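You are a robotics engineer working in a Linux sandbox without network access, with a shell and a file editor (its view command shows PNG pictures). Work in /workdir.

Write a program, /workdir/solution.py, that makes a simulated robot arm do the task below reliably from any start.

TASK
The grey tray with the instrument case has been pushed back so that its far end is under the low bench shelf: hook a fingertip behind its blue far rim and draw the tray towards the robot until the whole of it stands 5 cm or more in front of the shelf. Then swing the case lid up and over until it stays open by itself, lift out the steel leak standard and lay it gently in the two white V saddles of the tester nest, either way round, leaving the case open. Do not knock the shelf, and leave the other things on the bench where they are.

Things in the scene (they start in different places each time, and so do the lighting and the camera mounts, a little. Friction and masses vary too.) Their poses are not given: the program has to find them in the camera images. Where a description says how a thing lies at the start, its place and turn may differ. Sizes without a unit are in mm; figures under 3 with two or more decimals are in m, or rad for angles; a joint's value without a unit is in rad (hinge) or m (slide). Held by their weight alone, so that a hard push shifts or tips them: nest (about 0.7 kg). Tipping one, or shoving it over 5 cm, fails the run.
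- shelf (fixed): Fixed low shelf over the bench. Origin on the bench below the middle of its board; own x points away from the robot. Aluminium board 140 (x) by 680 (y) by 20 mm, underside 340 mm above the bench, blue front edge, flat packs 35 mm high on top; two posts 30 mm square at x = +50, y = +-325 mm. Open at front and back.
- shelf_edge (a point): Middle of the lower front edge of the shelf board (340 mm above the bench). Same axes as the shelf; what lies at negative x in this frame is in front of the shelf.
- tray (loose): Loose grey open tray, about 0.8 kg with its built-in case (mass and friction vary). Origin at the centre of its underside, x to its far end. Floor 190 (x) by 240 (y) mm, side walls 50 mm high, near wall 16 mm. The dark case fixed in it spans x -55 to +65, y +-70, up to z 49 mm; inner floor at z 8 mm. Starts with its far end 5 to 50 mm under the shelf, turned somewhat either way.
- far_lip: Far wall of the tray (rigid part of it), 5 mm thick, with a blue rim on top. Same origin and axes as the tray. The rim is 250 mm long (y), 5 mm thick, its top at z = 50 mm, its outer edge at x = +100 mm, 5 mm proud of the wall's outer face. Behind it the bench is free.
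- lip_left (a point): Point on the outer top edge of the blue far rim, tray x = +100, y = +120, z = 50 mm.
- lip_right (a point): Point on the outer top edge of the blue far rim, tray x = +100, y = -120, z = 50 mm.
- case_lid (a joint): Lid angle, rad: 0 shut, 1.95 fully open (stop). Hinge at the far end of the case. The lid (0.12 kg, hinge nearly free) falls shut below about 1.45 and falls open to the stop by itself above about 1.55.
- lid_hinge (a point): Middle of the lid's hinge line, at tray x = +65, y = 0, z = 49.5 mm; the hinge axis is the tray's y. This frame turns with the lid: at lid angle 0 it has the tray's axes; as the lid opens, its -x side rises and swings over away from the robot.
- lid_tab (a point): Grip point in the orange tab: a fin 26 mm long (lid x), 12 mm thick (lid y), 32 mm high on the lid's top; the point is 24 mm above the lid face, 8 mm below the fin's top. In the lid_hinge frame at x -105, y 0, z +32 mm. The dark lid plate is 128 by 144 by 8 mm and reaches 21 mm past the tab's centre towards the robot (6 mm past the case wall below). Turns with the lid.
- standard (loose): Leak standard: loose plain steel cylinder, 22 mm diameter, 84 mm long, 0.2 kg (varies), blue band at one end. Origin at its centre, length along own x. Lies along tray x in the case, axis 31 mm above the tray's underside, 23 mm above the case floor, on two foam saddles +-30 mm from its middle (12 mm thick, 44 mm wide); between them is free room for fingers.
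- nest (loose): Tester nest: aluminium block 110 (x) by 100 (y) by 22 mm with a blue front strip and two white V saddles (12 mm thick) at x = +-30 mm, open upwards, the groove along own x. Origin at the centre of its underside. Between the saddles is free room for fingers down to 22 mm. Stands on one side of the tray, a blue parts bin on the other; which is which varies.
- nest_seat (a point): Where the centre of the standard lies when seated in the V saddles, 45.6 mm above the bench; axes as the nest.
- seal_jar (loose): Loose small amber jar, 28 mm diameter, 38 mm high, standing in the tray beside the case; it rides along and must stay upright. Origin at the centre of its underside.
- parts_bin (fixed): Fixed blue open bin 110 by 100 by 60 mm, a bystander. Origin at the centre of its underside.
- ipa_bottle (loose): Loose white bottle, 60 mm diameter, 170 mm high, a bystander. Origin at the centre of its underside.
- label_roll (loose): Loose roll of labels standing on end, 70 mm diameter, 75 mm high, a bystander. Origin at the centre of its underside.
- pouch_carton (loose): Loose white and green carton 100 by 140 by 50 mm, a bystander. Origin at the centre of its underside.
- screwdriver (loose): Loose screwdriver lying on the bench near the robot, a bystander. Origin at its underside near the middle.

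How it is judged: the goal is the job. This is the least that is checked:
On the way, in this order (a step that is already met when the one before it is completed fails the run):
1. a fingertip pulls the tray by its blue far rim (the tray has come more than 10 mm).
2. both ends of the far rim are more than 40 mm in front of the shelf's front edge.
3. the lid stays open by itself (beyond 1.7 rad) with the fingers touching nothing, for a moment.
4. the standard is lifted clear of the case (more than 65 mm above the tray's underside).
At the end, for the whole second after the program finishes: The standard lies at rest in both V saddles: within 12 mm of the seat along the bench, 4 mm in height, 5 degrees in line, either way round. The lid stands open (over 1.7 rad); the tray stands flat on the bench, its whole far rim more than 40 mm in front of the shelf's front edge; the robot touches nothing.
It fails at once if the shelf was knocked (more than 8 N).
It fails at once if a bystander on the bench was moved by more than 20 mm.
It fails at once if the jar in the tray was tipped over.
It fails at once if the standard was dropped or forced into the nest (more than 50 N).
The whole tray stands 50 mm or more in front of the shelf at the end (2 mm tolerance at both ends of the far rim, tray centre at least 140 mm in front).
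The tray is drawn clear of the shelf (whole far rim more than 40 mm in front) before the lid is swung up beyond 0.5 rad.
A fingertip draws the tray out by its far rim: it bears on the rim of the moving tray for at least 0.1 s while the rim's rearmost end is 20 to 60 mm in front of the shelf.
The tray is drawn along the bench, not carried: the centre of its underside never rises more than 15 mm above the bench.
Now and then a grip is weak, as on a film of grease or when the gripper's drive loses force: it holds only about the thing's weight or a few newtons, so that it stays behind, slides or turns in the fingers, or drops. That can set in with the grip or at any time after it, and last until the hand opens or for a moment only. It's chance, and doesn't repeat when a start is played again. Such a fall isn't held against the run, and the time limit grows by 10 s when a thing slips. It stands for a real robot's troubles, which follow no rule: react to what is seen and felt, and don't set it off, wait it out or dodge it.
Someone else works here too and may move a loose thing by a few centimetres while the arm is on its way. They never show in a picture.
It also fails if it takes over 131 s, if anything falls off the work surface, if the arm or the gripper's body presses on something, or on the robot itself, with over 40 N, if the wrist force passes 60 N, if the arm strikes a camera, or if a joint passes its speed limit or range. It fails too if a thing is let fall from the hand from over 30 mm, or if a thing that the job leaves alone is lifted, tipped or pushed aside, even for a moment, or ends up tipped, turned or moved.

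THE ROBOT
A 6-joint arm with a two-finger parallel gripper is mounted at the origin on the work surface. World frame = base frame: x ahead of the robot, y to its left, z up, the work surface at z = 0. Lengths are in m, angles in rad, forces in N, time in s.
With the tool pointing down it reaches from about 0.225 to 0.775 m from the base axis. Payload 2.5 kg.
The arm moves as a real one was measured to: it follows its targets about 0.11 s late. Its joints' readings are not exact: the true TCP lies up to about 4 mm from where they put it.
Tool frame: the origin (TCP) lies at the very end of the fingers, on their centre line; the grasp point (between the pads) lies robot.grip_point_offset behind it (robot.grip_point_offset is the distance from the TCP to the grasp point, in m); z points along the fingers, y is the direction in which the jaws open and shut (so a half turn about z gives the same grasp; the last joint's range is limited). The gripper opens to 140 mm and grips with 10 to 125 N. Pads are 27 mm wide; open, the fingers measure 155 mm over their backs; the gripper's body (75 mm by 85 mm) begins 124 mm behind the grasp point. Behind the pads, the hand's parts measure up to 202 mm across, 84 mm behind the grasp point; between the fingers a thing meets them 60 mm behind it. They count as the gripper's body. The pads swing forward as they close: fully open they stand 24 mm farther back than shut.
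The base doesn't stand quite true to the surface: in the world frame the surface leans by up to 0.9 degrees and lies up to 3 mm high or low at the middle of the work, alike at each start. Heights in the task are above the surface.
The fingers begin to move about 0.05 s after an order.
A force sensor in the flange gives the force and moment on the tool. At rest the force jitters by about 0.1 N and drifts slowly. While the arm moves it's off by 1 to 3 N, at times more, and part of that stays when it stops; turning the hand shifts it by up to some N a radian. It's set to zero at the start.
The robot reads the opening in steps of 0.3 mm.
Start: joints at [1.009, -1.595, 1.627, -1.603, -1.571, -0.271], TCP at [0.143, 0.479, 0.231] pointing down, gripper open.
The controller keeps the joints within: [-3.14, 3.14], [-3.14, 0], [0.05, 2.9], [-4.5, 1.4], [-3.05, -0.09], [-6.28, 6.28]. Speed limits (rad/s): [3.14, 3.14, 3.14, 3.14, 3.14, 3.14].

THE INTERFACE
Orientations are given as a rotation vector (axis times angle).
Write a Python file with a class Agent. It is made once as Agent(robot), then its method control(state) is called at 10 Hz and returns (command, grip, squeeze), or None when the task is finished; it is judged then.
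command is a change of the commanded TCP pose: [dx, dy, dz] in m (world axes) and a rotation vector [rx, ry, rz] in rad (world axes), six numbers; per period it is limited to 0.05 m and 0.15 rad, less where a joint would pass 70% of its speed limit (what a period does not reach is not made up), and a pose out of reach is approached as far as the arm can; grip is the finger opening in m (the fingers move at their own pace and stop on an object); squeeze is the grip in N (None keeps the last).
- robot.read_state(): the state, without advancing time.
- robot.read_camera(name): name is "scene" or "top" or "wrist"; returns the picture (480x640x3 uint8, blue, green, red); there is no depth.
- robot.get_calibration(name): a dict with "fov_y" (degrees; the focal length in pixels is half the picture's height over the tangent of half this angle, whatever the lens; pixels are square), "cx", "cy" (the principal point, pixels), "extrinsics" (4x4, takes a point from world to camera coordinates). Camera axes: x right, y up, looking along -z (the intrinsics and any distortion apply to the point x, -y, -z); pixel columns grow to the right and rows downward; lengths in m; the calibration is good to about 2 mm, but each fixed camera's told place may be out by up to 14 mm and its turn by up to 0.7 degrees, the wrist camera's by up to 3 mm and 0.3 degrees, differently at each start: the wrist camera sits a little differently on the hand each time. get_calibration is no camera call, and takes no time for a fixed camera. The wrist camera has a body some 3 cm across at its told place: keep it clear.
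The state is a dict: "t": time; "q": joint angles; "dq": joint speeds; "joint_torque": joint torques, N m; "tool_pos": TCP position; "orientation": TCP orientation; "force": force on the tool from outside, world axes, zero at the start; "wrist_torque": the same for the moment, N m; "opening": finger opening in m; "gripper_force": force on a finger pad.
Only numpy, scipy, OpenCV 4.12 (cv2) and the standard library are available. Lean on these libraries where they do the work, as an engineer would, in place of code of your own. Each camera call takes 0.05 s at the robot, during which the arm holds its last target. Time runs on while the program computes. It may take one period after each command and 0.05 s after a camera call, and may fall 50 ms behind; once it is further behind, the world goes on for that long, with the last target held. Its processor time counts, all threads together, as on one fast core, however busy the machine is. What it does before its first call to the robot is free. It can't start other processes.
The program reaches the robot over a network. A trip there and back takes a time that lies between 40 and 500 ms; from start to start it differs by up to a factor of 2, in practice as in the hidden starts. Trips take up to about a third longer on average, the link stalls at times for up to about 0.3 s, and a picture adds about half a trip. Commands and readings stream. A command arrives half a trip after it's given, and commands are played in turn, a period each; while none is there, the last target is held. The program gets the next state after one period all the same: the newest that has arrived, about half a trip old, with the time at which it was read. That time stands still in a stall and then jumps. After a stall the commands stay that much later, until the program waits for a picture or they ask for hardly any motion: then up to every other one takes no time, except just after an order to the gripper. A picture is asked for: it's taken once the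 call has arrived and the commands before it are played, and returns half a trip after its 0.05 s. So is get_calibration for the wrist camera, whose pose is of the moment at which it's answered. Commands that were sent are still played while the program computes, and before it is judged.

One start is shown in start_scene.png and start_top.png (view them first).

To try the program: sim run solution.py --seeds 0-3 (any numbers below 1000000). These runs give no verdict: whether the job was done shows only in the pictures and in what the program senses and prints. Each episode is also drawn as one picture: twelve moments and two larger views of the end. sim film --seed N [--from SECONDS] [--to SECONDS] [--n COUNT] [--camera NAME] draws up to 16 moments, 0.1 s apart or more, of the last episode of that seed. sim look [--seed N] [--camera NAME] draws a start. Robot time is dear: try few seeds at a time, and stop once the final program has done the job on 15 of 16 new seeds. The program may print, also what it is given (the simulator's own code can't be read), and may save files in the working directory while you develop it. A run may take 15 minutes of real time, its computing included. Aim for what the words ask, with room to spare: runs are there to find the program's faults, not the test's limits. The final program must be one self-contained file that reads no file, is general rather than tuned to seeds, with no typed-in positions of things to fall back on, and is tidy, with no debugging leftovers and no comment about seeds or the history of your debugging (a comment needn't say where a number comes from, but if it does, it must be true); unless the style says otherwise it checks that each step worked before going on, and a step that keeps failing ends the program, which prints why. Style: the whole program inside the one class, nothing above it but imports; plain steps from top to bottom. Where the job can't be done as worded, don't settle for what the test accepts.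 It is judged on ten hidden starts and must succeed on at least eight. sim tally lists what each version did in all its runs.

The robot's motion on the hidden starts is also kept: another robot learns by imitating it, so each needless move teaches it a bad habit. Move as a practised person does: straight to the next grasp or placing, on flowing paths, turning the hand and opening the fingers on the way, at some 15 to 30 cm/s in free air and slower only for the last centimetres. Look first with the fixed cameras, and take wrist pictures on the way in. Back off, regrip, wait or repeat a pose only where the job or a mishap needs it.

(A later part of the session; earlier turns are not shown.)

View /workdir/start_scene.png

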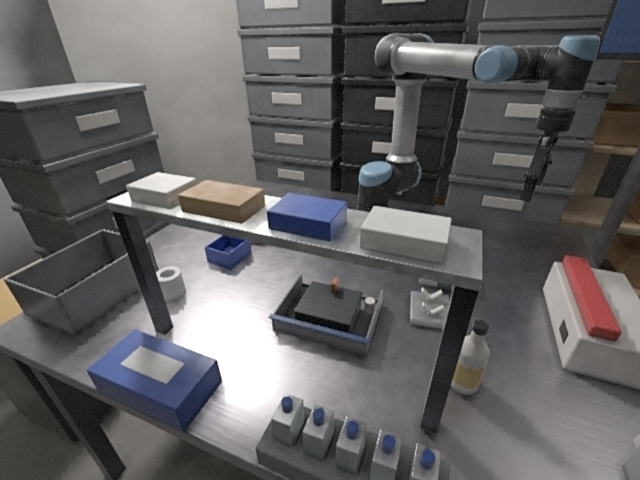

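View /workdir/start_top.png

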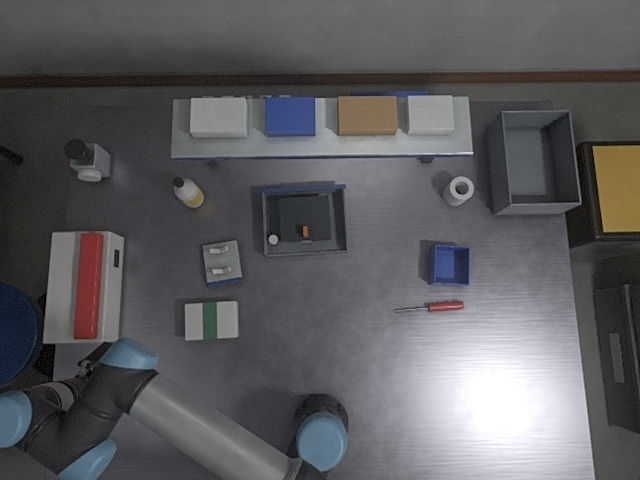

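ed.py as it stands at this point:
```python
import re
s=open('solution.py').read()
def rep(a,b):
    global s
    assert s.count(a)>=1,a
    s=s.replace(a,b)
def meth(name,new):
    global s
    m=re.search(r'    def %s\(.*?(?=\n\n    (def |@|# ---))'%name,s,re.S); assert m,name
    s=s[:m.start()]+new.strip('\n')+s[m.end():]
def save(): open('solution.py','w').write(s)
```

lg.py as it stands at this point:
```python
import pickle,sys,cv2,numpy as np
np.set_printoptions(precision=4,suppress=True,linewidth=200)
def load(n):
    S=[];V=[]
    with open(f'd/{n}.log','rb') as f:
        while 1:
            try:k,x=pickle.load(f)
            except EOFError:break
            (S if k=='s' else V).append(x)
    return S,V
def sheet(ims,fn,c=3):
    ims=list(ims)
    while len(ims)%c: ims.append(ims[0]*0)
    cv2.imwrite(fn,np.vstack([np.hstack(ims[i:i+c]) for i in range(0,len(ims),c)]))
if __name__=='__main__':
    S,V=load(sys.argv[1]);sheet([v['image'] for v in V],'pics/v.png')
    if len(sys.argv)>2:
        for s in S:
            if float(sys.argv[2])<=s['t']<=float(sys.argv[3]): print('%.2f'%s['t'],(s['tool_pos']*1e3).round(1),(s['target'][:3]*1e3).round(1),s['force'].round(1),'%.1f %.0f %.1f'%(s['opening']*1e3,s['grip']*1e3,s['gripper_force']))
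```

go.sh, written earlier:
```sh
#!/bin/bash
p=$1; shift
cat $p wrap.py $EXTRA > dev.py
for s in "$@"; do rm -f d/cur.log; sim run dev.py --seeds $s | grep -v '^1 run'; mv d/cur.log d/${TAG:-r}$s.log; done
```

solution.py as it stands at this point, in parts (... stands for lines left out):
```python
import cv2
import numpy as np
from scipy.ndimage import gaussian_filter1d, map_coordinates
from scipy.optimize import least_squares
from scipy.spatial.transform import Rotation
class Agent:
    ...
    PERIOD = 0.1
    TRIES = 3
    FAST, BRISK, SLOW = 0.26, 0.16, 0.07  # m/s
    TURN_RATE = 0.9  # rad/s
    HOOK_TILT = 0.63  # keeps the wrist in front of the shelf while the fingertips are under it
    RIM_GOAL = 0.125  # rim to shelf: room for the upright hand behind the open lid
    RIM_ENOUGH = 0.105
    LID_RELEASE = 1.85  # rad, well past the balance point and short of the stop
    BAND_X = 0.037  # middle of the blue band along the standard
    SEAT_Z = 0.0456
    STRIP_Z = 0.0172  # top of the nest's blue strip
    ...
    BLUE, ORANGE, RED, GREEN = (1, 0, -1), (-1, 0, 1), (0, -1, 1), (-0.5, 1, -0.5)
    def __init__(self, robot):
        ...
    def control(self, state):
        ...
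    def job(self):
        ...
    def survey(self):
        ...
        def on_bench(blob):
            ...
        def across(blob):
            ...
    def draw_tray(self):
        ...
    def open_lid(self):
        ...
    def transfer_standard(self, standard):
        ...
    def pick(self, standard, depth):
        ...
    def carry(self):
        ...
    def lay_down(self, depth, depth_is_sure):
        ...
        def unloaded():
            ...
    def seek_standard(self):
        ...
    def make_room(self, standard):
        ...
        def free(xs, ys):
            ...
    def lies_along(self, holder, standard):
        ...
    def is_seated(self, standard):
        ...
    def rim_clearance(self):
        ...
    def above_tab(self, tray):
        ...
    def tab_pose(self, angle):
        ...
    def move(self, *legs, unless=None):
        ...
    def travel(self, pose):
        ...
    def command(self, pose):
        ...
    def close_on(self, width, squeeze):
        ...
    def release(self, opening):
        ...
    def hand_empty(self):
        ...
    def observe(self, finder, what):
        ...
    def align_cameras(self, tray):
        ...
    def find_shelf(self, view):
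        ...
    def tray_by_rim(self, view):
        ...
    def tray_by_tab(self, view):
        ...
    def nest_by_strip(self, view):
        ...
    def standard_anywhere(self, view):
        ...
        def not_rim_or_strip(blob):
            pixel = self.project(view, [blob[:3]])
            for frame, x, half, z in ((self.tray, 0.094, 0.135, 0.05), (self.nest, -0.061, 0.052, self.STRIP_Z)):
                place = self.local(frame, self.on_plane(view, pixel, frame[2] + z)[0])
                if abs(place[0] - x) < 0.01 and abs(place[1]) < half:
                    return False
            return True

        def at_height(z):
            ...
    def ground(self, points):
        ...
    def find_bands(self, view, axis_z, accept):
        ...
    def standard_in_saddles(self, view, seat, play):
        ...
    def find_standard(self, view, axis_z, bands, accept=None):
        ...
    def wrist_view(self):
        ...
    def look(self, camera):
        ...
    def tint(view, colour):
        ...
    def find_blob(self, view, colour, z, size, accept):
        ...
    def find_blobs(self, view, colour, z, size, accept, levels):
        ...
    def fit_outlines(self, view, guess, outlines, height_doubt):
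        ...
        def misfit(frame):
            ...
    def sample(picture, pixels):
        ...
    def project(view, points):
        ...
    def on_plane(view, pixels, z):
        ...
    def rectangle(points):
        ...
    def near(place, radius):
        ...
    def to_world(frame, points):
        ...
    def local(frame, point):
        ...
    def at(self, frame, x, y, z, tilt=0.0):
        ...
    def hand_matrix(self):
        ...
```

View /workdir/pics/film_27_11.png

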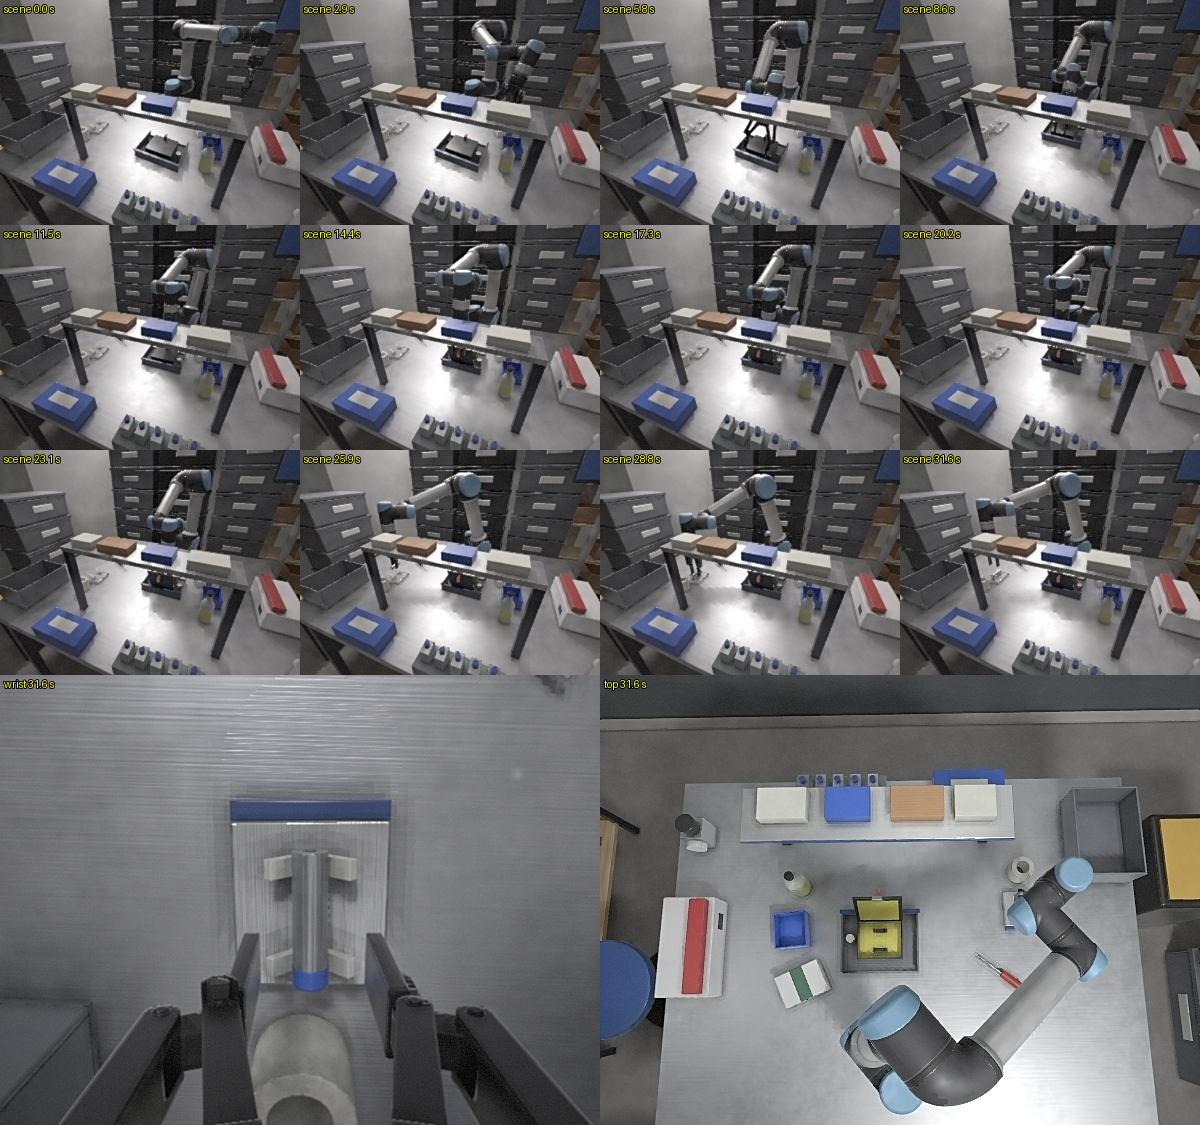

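```bash
cd /workdir; cat > e6.py <<'E'
from ed import *
rep('''            for frame, x, half, z in ((self.tray, 0.094, 0.135, 0.05), (self.nest, -0.061, 0.052, self.STRIP_Z)):
''','''            rim, strip = (self.tray, 0.094, 0.135, 0.05), (self.nest, -0.061, 0.052, self.STRIP_Z)
            for frame, x, half, z in (rim, strip):
''')
save()
E
python3 e6.py
cat > off.py <<'E'
_B3=Agent
class Agent(_B3):
    def survey(s):
        super().survey(); s.tray[:2]+=(-.025,.025); s.nest[:2]+=(-.06,0)
E
TAG=o EXTRA=off.py ./go.sh solution.py 0; sim run solution.py --seeds 100-103
```

```text
seed 0: ran (26.12 s, 0.07 s of it while the program computed)
  peaks (forces smoothed over 0.04 s; joint_speed as a share of its limit): {'wrist_N': 3.75, 'joint_speed': 0.57}
  printed:
    shelf [ 0.6308  0.0208  0.35   -0.0121] tray [0.5618 0.0603 0.     0.0435] nest [ 0.4566 -0.2708  0.     -0.064 ] lane [-0.0458  0.0332]
    4.4 tray_by_rim [ 0.5547  0.057  -0.0035  0.0477] prior [0.5368 0.0853 0.     0.0435]
    10.0 tray_by_tab [ 0.4081  0.0177 -0.0035 -0.0019] prior [ 0.4062  0.0152 -0.0035 -0.0121]
    nest [ 0.449  -0.2792 -0.0041 -0.1679] moved [ 0.0346  0.0096 -0.0006 -0.1039]
    seated? [-0.0044  0.0007  0.0456] -0.011 nest [ 0.453  -0.2754 -0.0066 -0.0996]
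    Done: the tray stands 116 mm in front of the shelf, and the standard lies 4.5 mm from the middle of its seat.
seed 0 drawn, picture: /workdir/pics/film_28_0.png
seed 100: ran (25.14 s, 0.07 s of it while the program computed)
  peaks (forces smoothed over 0.04 s; joint_speed as a share of its limit): {'wrist_N': 5.97, 'joint_speed': 0.59}
  printed:
    Done: the tray stands 118 mm in front of the shelf, and the standard lies 0.7 mm from the middle of its seat.
seed 101: ran (27.53 s, 0.07 s of it while the program computed)
  peaks (forces smoothed over 0.04 s; joint_speed as a share of its limit): {'wrist_N': 19.89, 'joint_speed': 0.51}
  printed:
    Done: the tray stands 112 mm in front of the shelf, and the standard lies 0.8 mm from the middle of its seat.
seed 102: ran (28.31 s, 0.07 s of it while the program computed)
  peaks (forces smoothed over 0.04 s; joint_speed as a share of its limit): {'wrist_N': 25.75, 'joint_speed': 0.59}; upsets: ['nest was moved 26 mm at 2.5 s']
  printed:
    Done: the tray stands 90 mm in front of the shelf, and the standard lies 1.2 mm from the middle of its seat.
seed 103: ran (27.67 s, 0.07 s of it while the program computed)
  peaks (forces smoothed over 0.04 s; joint_speed as a share of its limit): {'wrist_N': 14.47, 'joint_speed': 0.58}; upsets: ['nest was moved 18 mm at 2.6 s']
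  printed:
    Done: the tray stands 117 mm in front of the shelf, and the standard lies 0.5 mm from the middle of its seat.
seed 100 drawn, picture: /workdir/pics/film_32_100.png
seed 101 drawn, picture: /workdir/pics/film_32_101.png
seed 102 drawn, picture: /workdir/pics/film_32_102.png
seed 103 drawn, picture: /workdir/pics/film_32_103.png
4 run
```

```bash
cd /workdir; ./go.sh solution.py 102; python3 lg.py r102 10.5 16;python3 lg.py r102 22 27; python3 -c "
from lg import *
sheet([v['image'] for v in load('o0')[1][4:5]+load('r102')[1][1:]],'pics/v.png')"
```

View /workdir/pics/v.png

```text
seed 102: ran (28.21 s, 0.06 s of it while the program computed)
  peaks (forces smoothed over 0.04 s; joint_speed as a share of its limit): {'wrist_N': 25.12, 'joint_speed': 0.59}; upsets: ['nest was moved 26 mm at 2.5 s']
  printed:
    shelf [ 0.6556  0.0421  0.35   -0.0015] tray [0.585  0.0387 0.     0.0119] nest [0.4719 0.3246 0.     0.1677] lane [-0.0559  0.0909]
    4.8 tray_by_rim [ 0.5724  0.0201 -0.009   0.0077] prior [0.585  0.0387 0.     0.0119]
    10.2 tray_by_tab [ 0.4133  0.0197 -0.009  -0.0016] prior [ 0.4179  0.0219 -0.009  -0.0015]
    nest [ 0.4336  0.3196 -0.0038  0.1605] moved [-0.0257  0.012   0.0052 -0.0071]
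    seated? [-0.0014 -0.0008  0.0456] 0.012 nest [ 0.4349  0.3198 -0.0042  0.1533]
    Done: the tray stands 91 mm in front of the shelf, and the standard lies 1.6 mm from the middle of its seat.
seed 102 drawn, picture: /workdir/pics/film_33_102.png
10.52 [377.9  22.  121. ] [371.3  20.5  91.8] [ 0.3  0.7 -0.2] 49.8 50 0.0
10.65 [377.9  22.  121. ] [369.3  20.   80.2] [0.4 0.5 0. ] 49.8 50 0.0
10.72 [377.9  22.  120.9] [368.5  19.8  71.5] [ 0.5  0.2 -0.2] 49.8 50 0.0
10.82 [377.6  21.9 119.5] [368.3  19.8  65.6] [1.1 0.4 0.1] 49.8 50 0.0
10.89 [376.9  21.7 116.4] [368.3  19.8  62.2] [ 1.1 -0.1  1.3] 49.8 50 0.0
11.03 [374.4  21.2 106. ] [368.3  19.8  60.8] [0.5 0.4 2.1] 49.8 50 0.0
11.12 [372.8  20.7  97.6] [368.3  19.8  60.5] [0.7 0.2 0.6] 49.8 50 0.0
11.24 [370.2  20.2  84.3] [368.3  19.8  60.5] [ 0.2  0.5 -0.6] 49.8 0 0.0
11.34 [368.8  19.9  74.8] [368.3  19.8  60.5] [ 0.3  0.5 -0.3] 49.8 0 0.0
11.45 [368.3  19.8  67.5] [368.3  19.8  60.5] [ 0.5 -0.  -0.2] 49.8 0 0.0
11.55 [368.2  19.8  63.5] [368.3  19.8  60.5] [ 0.9 -0.1 -0.8] 49.8 0 0.0
11.64 [368.2  19.8  61.6] [368.3  19.8  60.5] [0.3 0.5 0.2] 49.8 0 0.0
11.72 [368.2  19.8  60.8] [368.3  19.8  60.5] [ 0.1 -0.3  0.2] 49.8 0 0.0
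11.73 [368.2  19.8  60.7] [368.3  19.8  60.5] [0.3 0.4 0.5] 49.8 0 0.0
11.89 [368.3  19.8  60.5] [368.3  19.8  60.5] [ 0.2 -0.2  0.5] 13.2 0 0.0
12.04 [368.3  19.8  60.5] [368.7  19.8  61.6] [-0.7  0.1  2.6] 11.5 0 13.5
12.15 [368.3  19.8  60.5] [370.6  19.8  65.9] [-0.7 -0.1  2.5] 11.5 0 13.5
12.24 [368.3  19.8  60.5] [374.6  19.7  74.2] [-0.5  0.   2.3] 11.5 0 13.5
12.34 [368.3  19.8  60.5] [380.9  19.7  85.3] [-0.4 -0.3  2.5] 11.5 0 13.5
12.42 [368.3  19.8  60.5] [388.8  19.7  96.7] [-0.5 -0.2  2.4] 11.5 0 13.5
12.51 [368.2  19.9  60.6] [398.   19.7 107.1] [ 0.3 -0.4 -0.6] 11.5 0 13.3
12.62 [368.5  19.9  61.5] [408.4  19.7 116.3] [-0.5  0.7 -2.8] 11.5 0 12.6
12.72 [369.6  20.   64.3] [419.8  19.7 124.3] [-1.1 -0.3 -2. ] 11.5 0 12.3
12.85 [372.9  20.   71.5] [431.9  19.7 130.9] [-2.2 -0.9 -3.1] 11.5 0 12.3
12.94 [377.8  19.9  80.1] [444.8  19.6 136.1] [ 0.5  0.3 -0.9] 11.5 0 12.3
13.04 [381.1  19.8  85.6] [458.2  19.6 139.8] [-1.7 -1.2 -4.7] 11.5 0 12.5
13.11 [384.8  19.9  91.2] [471.9  19.6 141.9] [-1.1 -0.7 -3.4] 11.5 0 12.3
13.21 [393.2  19.8 101.5] [485.7  19.6 142.4] [-1.   0.7 -2.1] 11.5 0 12.2
13.34 [406.4  19.8 114.3] [499.6  19.5 141.4] [-1.1 -0.7 -2.3] 11.5 0 12.2
13.44 [417.5  19.7 122.5] [513.2  19.5 138.7] [-0.4 -1.3 -2.4] 11.5 0 12.0
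13.47 [420.5  19.7 124.3] [526.4  19.5 134.5] [-0.7 -0.4 -2.8] 11.5 0 11.9
13.57 [432.7  19.7 130.8] [538.1  19.5 129.6] [-2.3  0.1 -2.1] 11.5 0 11.7
13.73 [454.4  19.7 138.5] [546.4  19.5 125.4] [-2.  -0.6 -1.8] 11.5 0 11.5
13.84 [469.1  19.6 141.2] [550.5  19.5 123.2] [-2.7 -0.8 -0.7] 11.5 0 11.6
13.94 [483.1  19.6 142.2] [551.5  19.5 122.6] [-2.5 -0.1  6.4] 11.5 0 12.2
14.04 [497.4  19.4 142.2] [551.5  19.5 122.6] [-3.6 -0.5 18.1] 11.5 50 13.7
14.14 [511.7  19.2 140.7] [551.5  19.5 122.6] [-1.8  0.1 23.7] 11.5 50 15.1
14.14 [511.7  19.2 140.7] [551.4  19.5 123.9] [-1.8  0.1 23.7] 11.5 50 15.1
14.21 [520.9  19.2 138.6] [551.   19.5 129.2] [-0.5 -0.5 24.3] 11.5 50 15.9
14.31 [533.7  19.1 134.4] [550.1  19.5 139.9] [ 3.1 -0.6 24.4] 11.5 50 16.9
14.54 [551.3  19.1 126.2] [548.9  19.5 154.4] [ 6.8 -0.2 23. ] 11.5 50 18.2
14.64 [552.2  19.3 124.5] [545.5  19.5 169.1] [ 0.9  0.1 -0.9] 17.6 50 0.0
14.74 [551.4  19.5 122.7] [535.8  19.5 180.3] [0.9 0.2 0.6] 42.4 50 0.1
14.83 [551.4  19.5 122.7] [518.1  19.5 186.2] [ 0.8 -0.  -0.1] 49.8 50 0.1
14.83 [551.4  19.5 122.7] [495.2  19.5 186. ] [ 0.8 -0.  -0.1] 49.8 50 0.1
14.91 [551.4  19.5 123.4] [472.   19.6 179.6] [ 0.1 -0.5 -1. ] 49.8 50 0.1
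15.09 [550.5  19.5 133.1] [452.5  19.6 167.9] [ 1.2  0.7 -1.1] 49.8 50 0.1
15.25 [548.7  19.4 153.1] [438.3  19.6 153.1] [ 0.2 -0.7 -1.2] 49.8 50 0.1
15.35 [544.9  19.4 167.2] [429.7  19.7 137.4] [ 0.5 -1.1  1.2] 49.8 50 0.1
15.41 [540.3  19.4 174.2] [424.8  19.7 122.3] [ 1.7 -0.4  1. ] 49.8 50 0.0
15.51 [526.5  19.4 182.7] [421.6  19.7 109.4] [ 0.7 -0.6  0.9] 49.8 50 0.0
15.63 [501.1  19.4 185.6] [419.4  19.7 100.7] [2.2 0.3 1.3] 49.8 50 0.0
15.75 [475.   19.4 179.6] [418.5  19.7  96.9] [1.1 0.1 0.4] 49.8 50 0.0
15.85 [455.5  19.5 168.7] [418.3  19.7  96. ] [ 0.5 -0.8  0.2] 49.8 50 0.0
15.93 [443.   19.6 156.9] [418.3  19.7  96. ] [ 0.2  0.3 -0.2] 49.8 50 0.0
22.07 [459.2 307.5  75.9] [440.8 316.3  56.2] [ 0.4 -0.3 -1.4] 21.0 0 17.2
22.16 [459.2 307.5  75.9] [435.9 318.6  47.8] [ 0.4 -0.1 -1.6] 21.0 0 17.2
22.29 [459.1 307.6  75.7] [434.1 319.5  41. ] [ 0.9 -0.5 -1.4] 21.0 0 17.2
22.39 [458.  308.1  74.7] [433.8 319.6  36.1] [ 1.7 -0.5 -1.4] 21.0 0 17.2
22.51 [453.7 310.2  70.5] [433.8 319.6  33.2] [ 0.9 -0.5 -0.5] 21.0 0 17.2
22.61 [447.4 313.2  63.8] [433.8 319.6  31.9] [ 1.1  0.3 -1.8] 21.0 0 17.2
22.71 [440.8 316.3  55.5] [433.8 319.6  31.4] [ 0.1  0.4 -1.8] 21.0 0 17.2
22.77 [437.8 317.7  50.7] [433.8 319.6  31.1] [ 0.4  0.1 -1.4] 21.0 0 17.2
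22.82 [435.8 318.6  46.2] [433.8 319.6  30.8] [-0.4 -0.4 -1.5] 21.0 0 17.2
22.93 [434.1 319.3  39.9] [433.8 319.6  30.6] [ 1.  -0.6 -2. ] 21.0 0 17.2
23.10 [433.6 319.5  33.4] [433.8 319.6  30.3] [ 0.5  0.  -1.8] 21.0 0 17.2
23.18 [433.6 319.5  32.1] [433.8 319.6  30.1] [ 0.7 -0.3 -1. ] 21.0 0 17.2
23.28 [433.6 319.5  31.4] [433.8 319.6  29.8] [ 0.7 -0.2 -1.1] 21.0 0 17.2
23.38 [433.7 319.5  31.1] [433.8 319.6  29.6] [ 0.4 -0.4 -1. ] 21.0 0 17.2
23.46 [433.7 319.5  30.8] [433.8 319.6  29.3] [ 0.3 -0.6 -1.1] 21.0 0 17.2
23.56 [433.7 319.5  30.7] [433.8 319.6  29.1] [ 0.5 -0.7 -1.2] 21.0 0 17.2
23.65 [433.7 319.6  30.6] [433.8 319.6  28.8] [ 0.5 -0.4 -1.4] 21.0 0 17.2
23.75 [433.7 319.6  30.4] [433.8 319.6  28.6] [ 0.4 -0.6 -1.4] 21.0 0 17.2
23.84 [433.7 319.6  30.2] [433.8 319.6  28.3] [ 0.3 -0.7 -1.2] 21.0 0 17.2
23.94 [433.7 319.6  29.9] [433.8 319.6  28.1] [ 0.5 -1.3 -1.2] 21.0 0 17.2
24.08 [433.7 319.6  29.5] [433.8 319.6  27.8] [ 0.2 -0.5 -1.2] 21.0 0 17.2
24.17 [433.7 319.5  29.3] [433.8 319.6  27.6] [ 0.7 -0.5 -1.2] 21.0 0 17.2
24.27 [433.7 319.6  29.1] [433.8 319.6  27.3] [ 0.6 -0.9 -1.3] 21.0 0 17.2
24.32 [433.7 319.6  29. ] [433.8 319.6  27.1] [ 0.3 -0.3 -0.8] 21.0 0 17.2
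24.42 [433.7 319.5  28.7] [433.8 319.6  26.8] [ 0.7 -1.  -0.2] 21.0 0 17.3
24.58 [433.9 319.4  28.5] [433.8 319.6  26.8] [ 0.3 -2.4  1.9] 21.0 50 17.4
24.68 [433.9 319.5  28.3] [433.8 319.6  26.8] [-0.3 -2.8  4.7] 21.0 50 17.6
24.78 [434.  319.5  28.2] [433.8 319.6  28.2] [-0.7 -2.8  7.8] 21.0 50 17.9
24.87 [434.1 319.6  28.2] [433.8 319.6  33.5] [-1.3 -3.1  9.7] 21.0 50 18.0
24.97 [434.2 319.7  28.1] [433.8 319.6  44.2] [-2.1 -3.  12.3] 21.0 50 18.3
25.07 [434.3 319.7  28.1] [433.8 319.6  58.8] [-2.8 -3.  14.9] 21.0 50 18.5
25.17 [434.5 319.8  28. ] [433.9 319.6  73.5] [-2.9 -2.6 17.4] 21.0 50 18.7
25.30 [433.8 319.6  26.9] [433.9 319.5  84.2] [ 0.7 -0.5  0.1] 49.2 50 0.0
25.36 [433.8 319.6  26.9] [434.  319.5  89.6] [ 0.4 -0.5  0.1] 49.8 50 0.0
25.46 [433.7 319.6  27.5] [434.  319.5  91. ] [ 0.5 -0.   0. ] 49.8 50 0.0
25.57 [433.6 319.5  31.6] [434.  319.5  91. ] [ 0.2 -0.5 -0.8] 49.8 50 0.0
25.68 [433.7 319.5  40. ] [434.  319.5  91. ] [ 1.1 -0.6 -1.8] 49.8 50 0.0
25.81 [433.8 319.6  57.5] [434.  319.5  91. ] [ 0.6 -0.2 -0.7] 49.8 50 0.0
25.88 [434.  319.6  67.1] [434.  319.5  91. ] [ 0.9 -1.1 -0.6] 49.8 50 0.0
```

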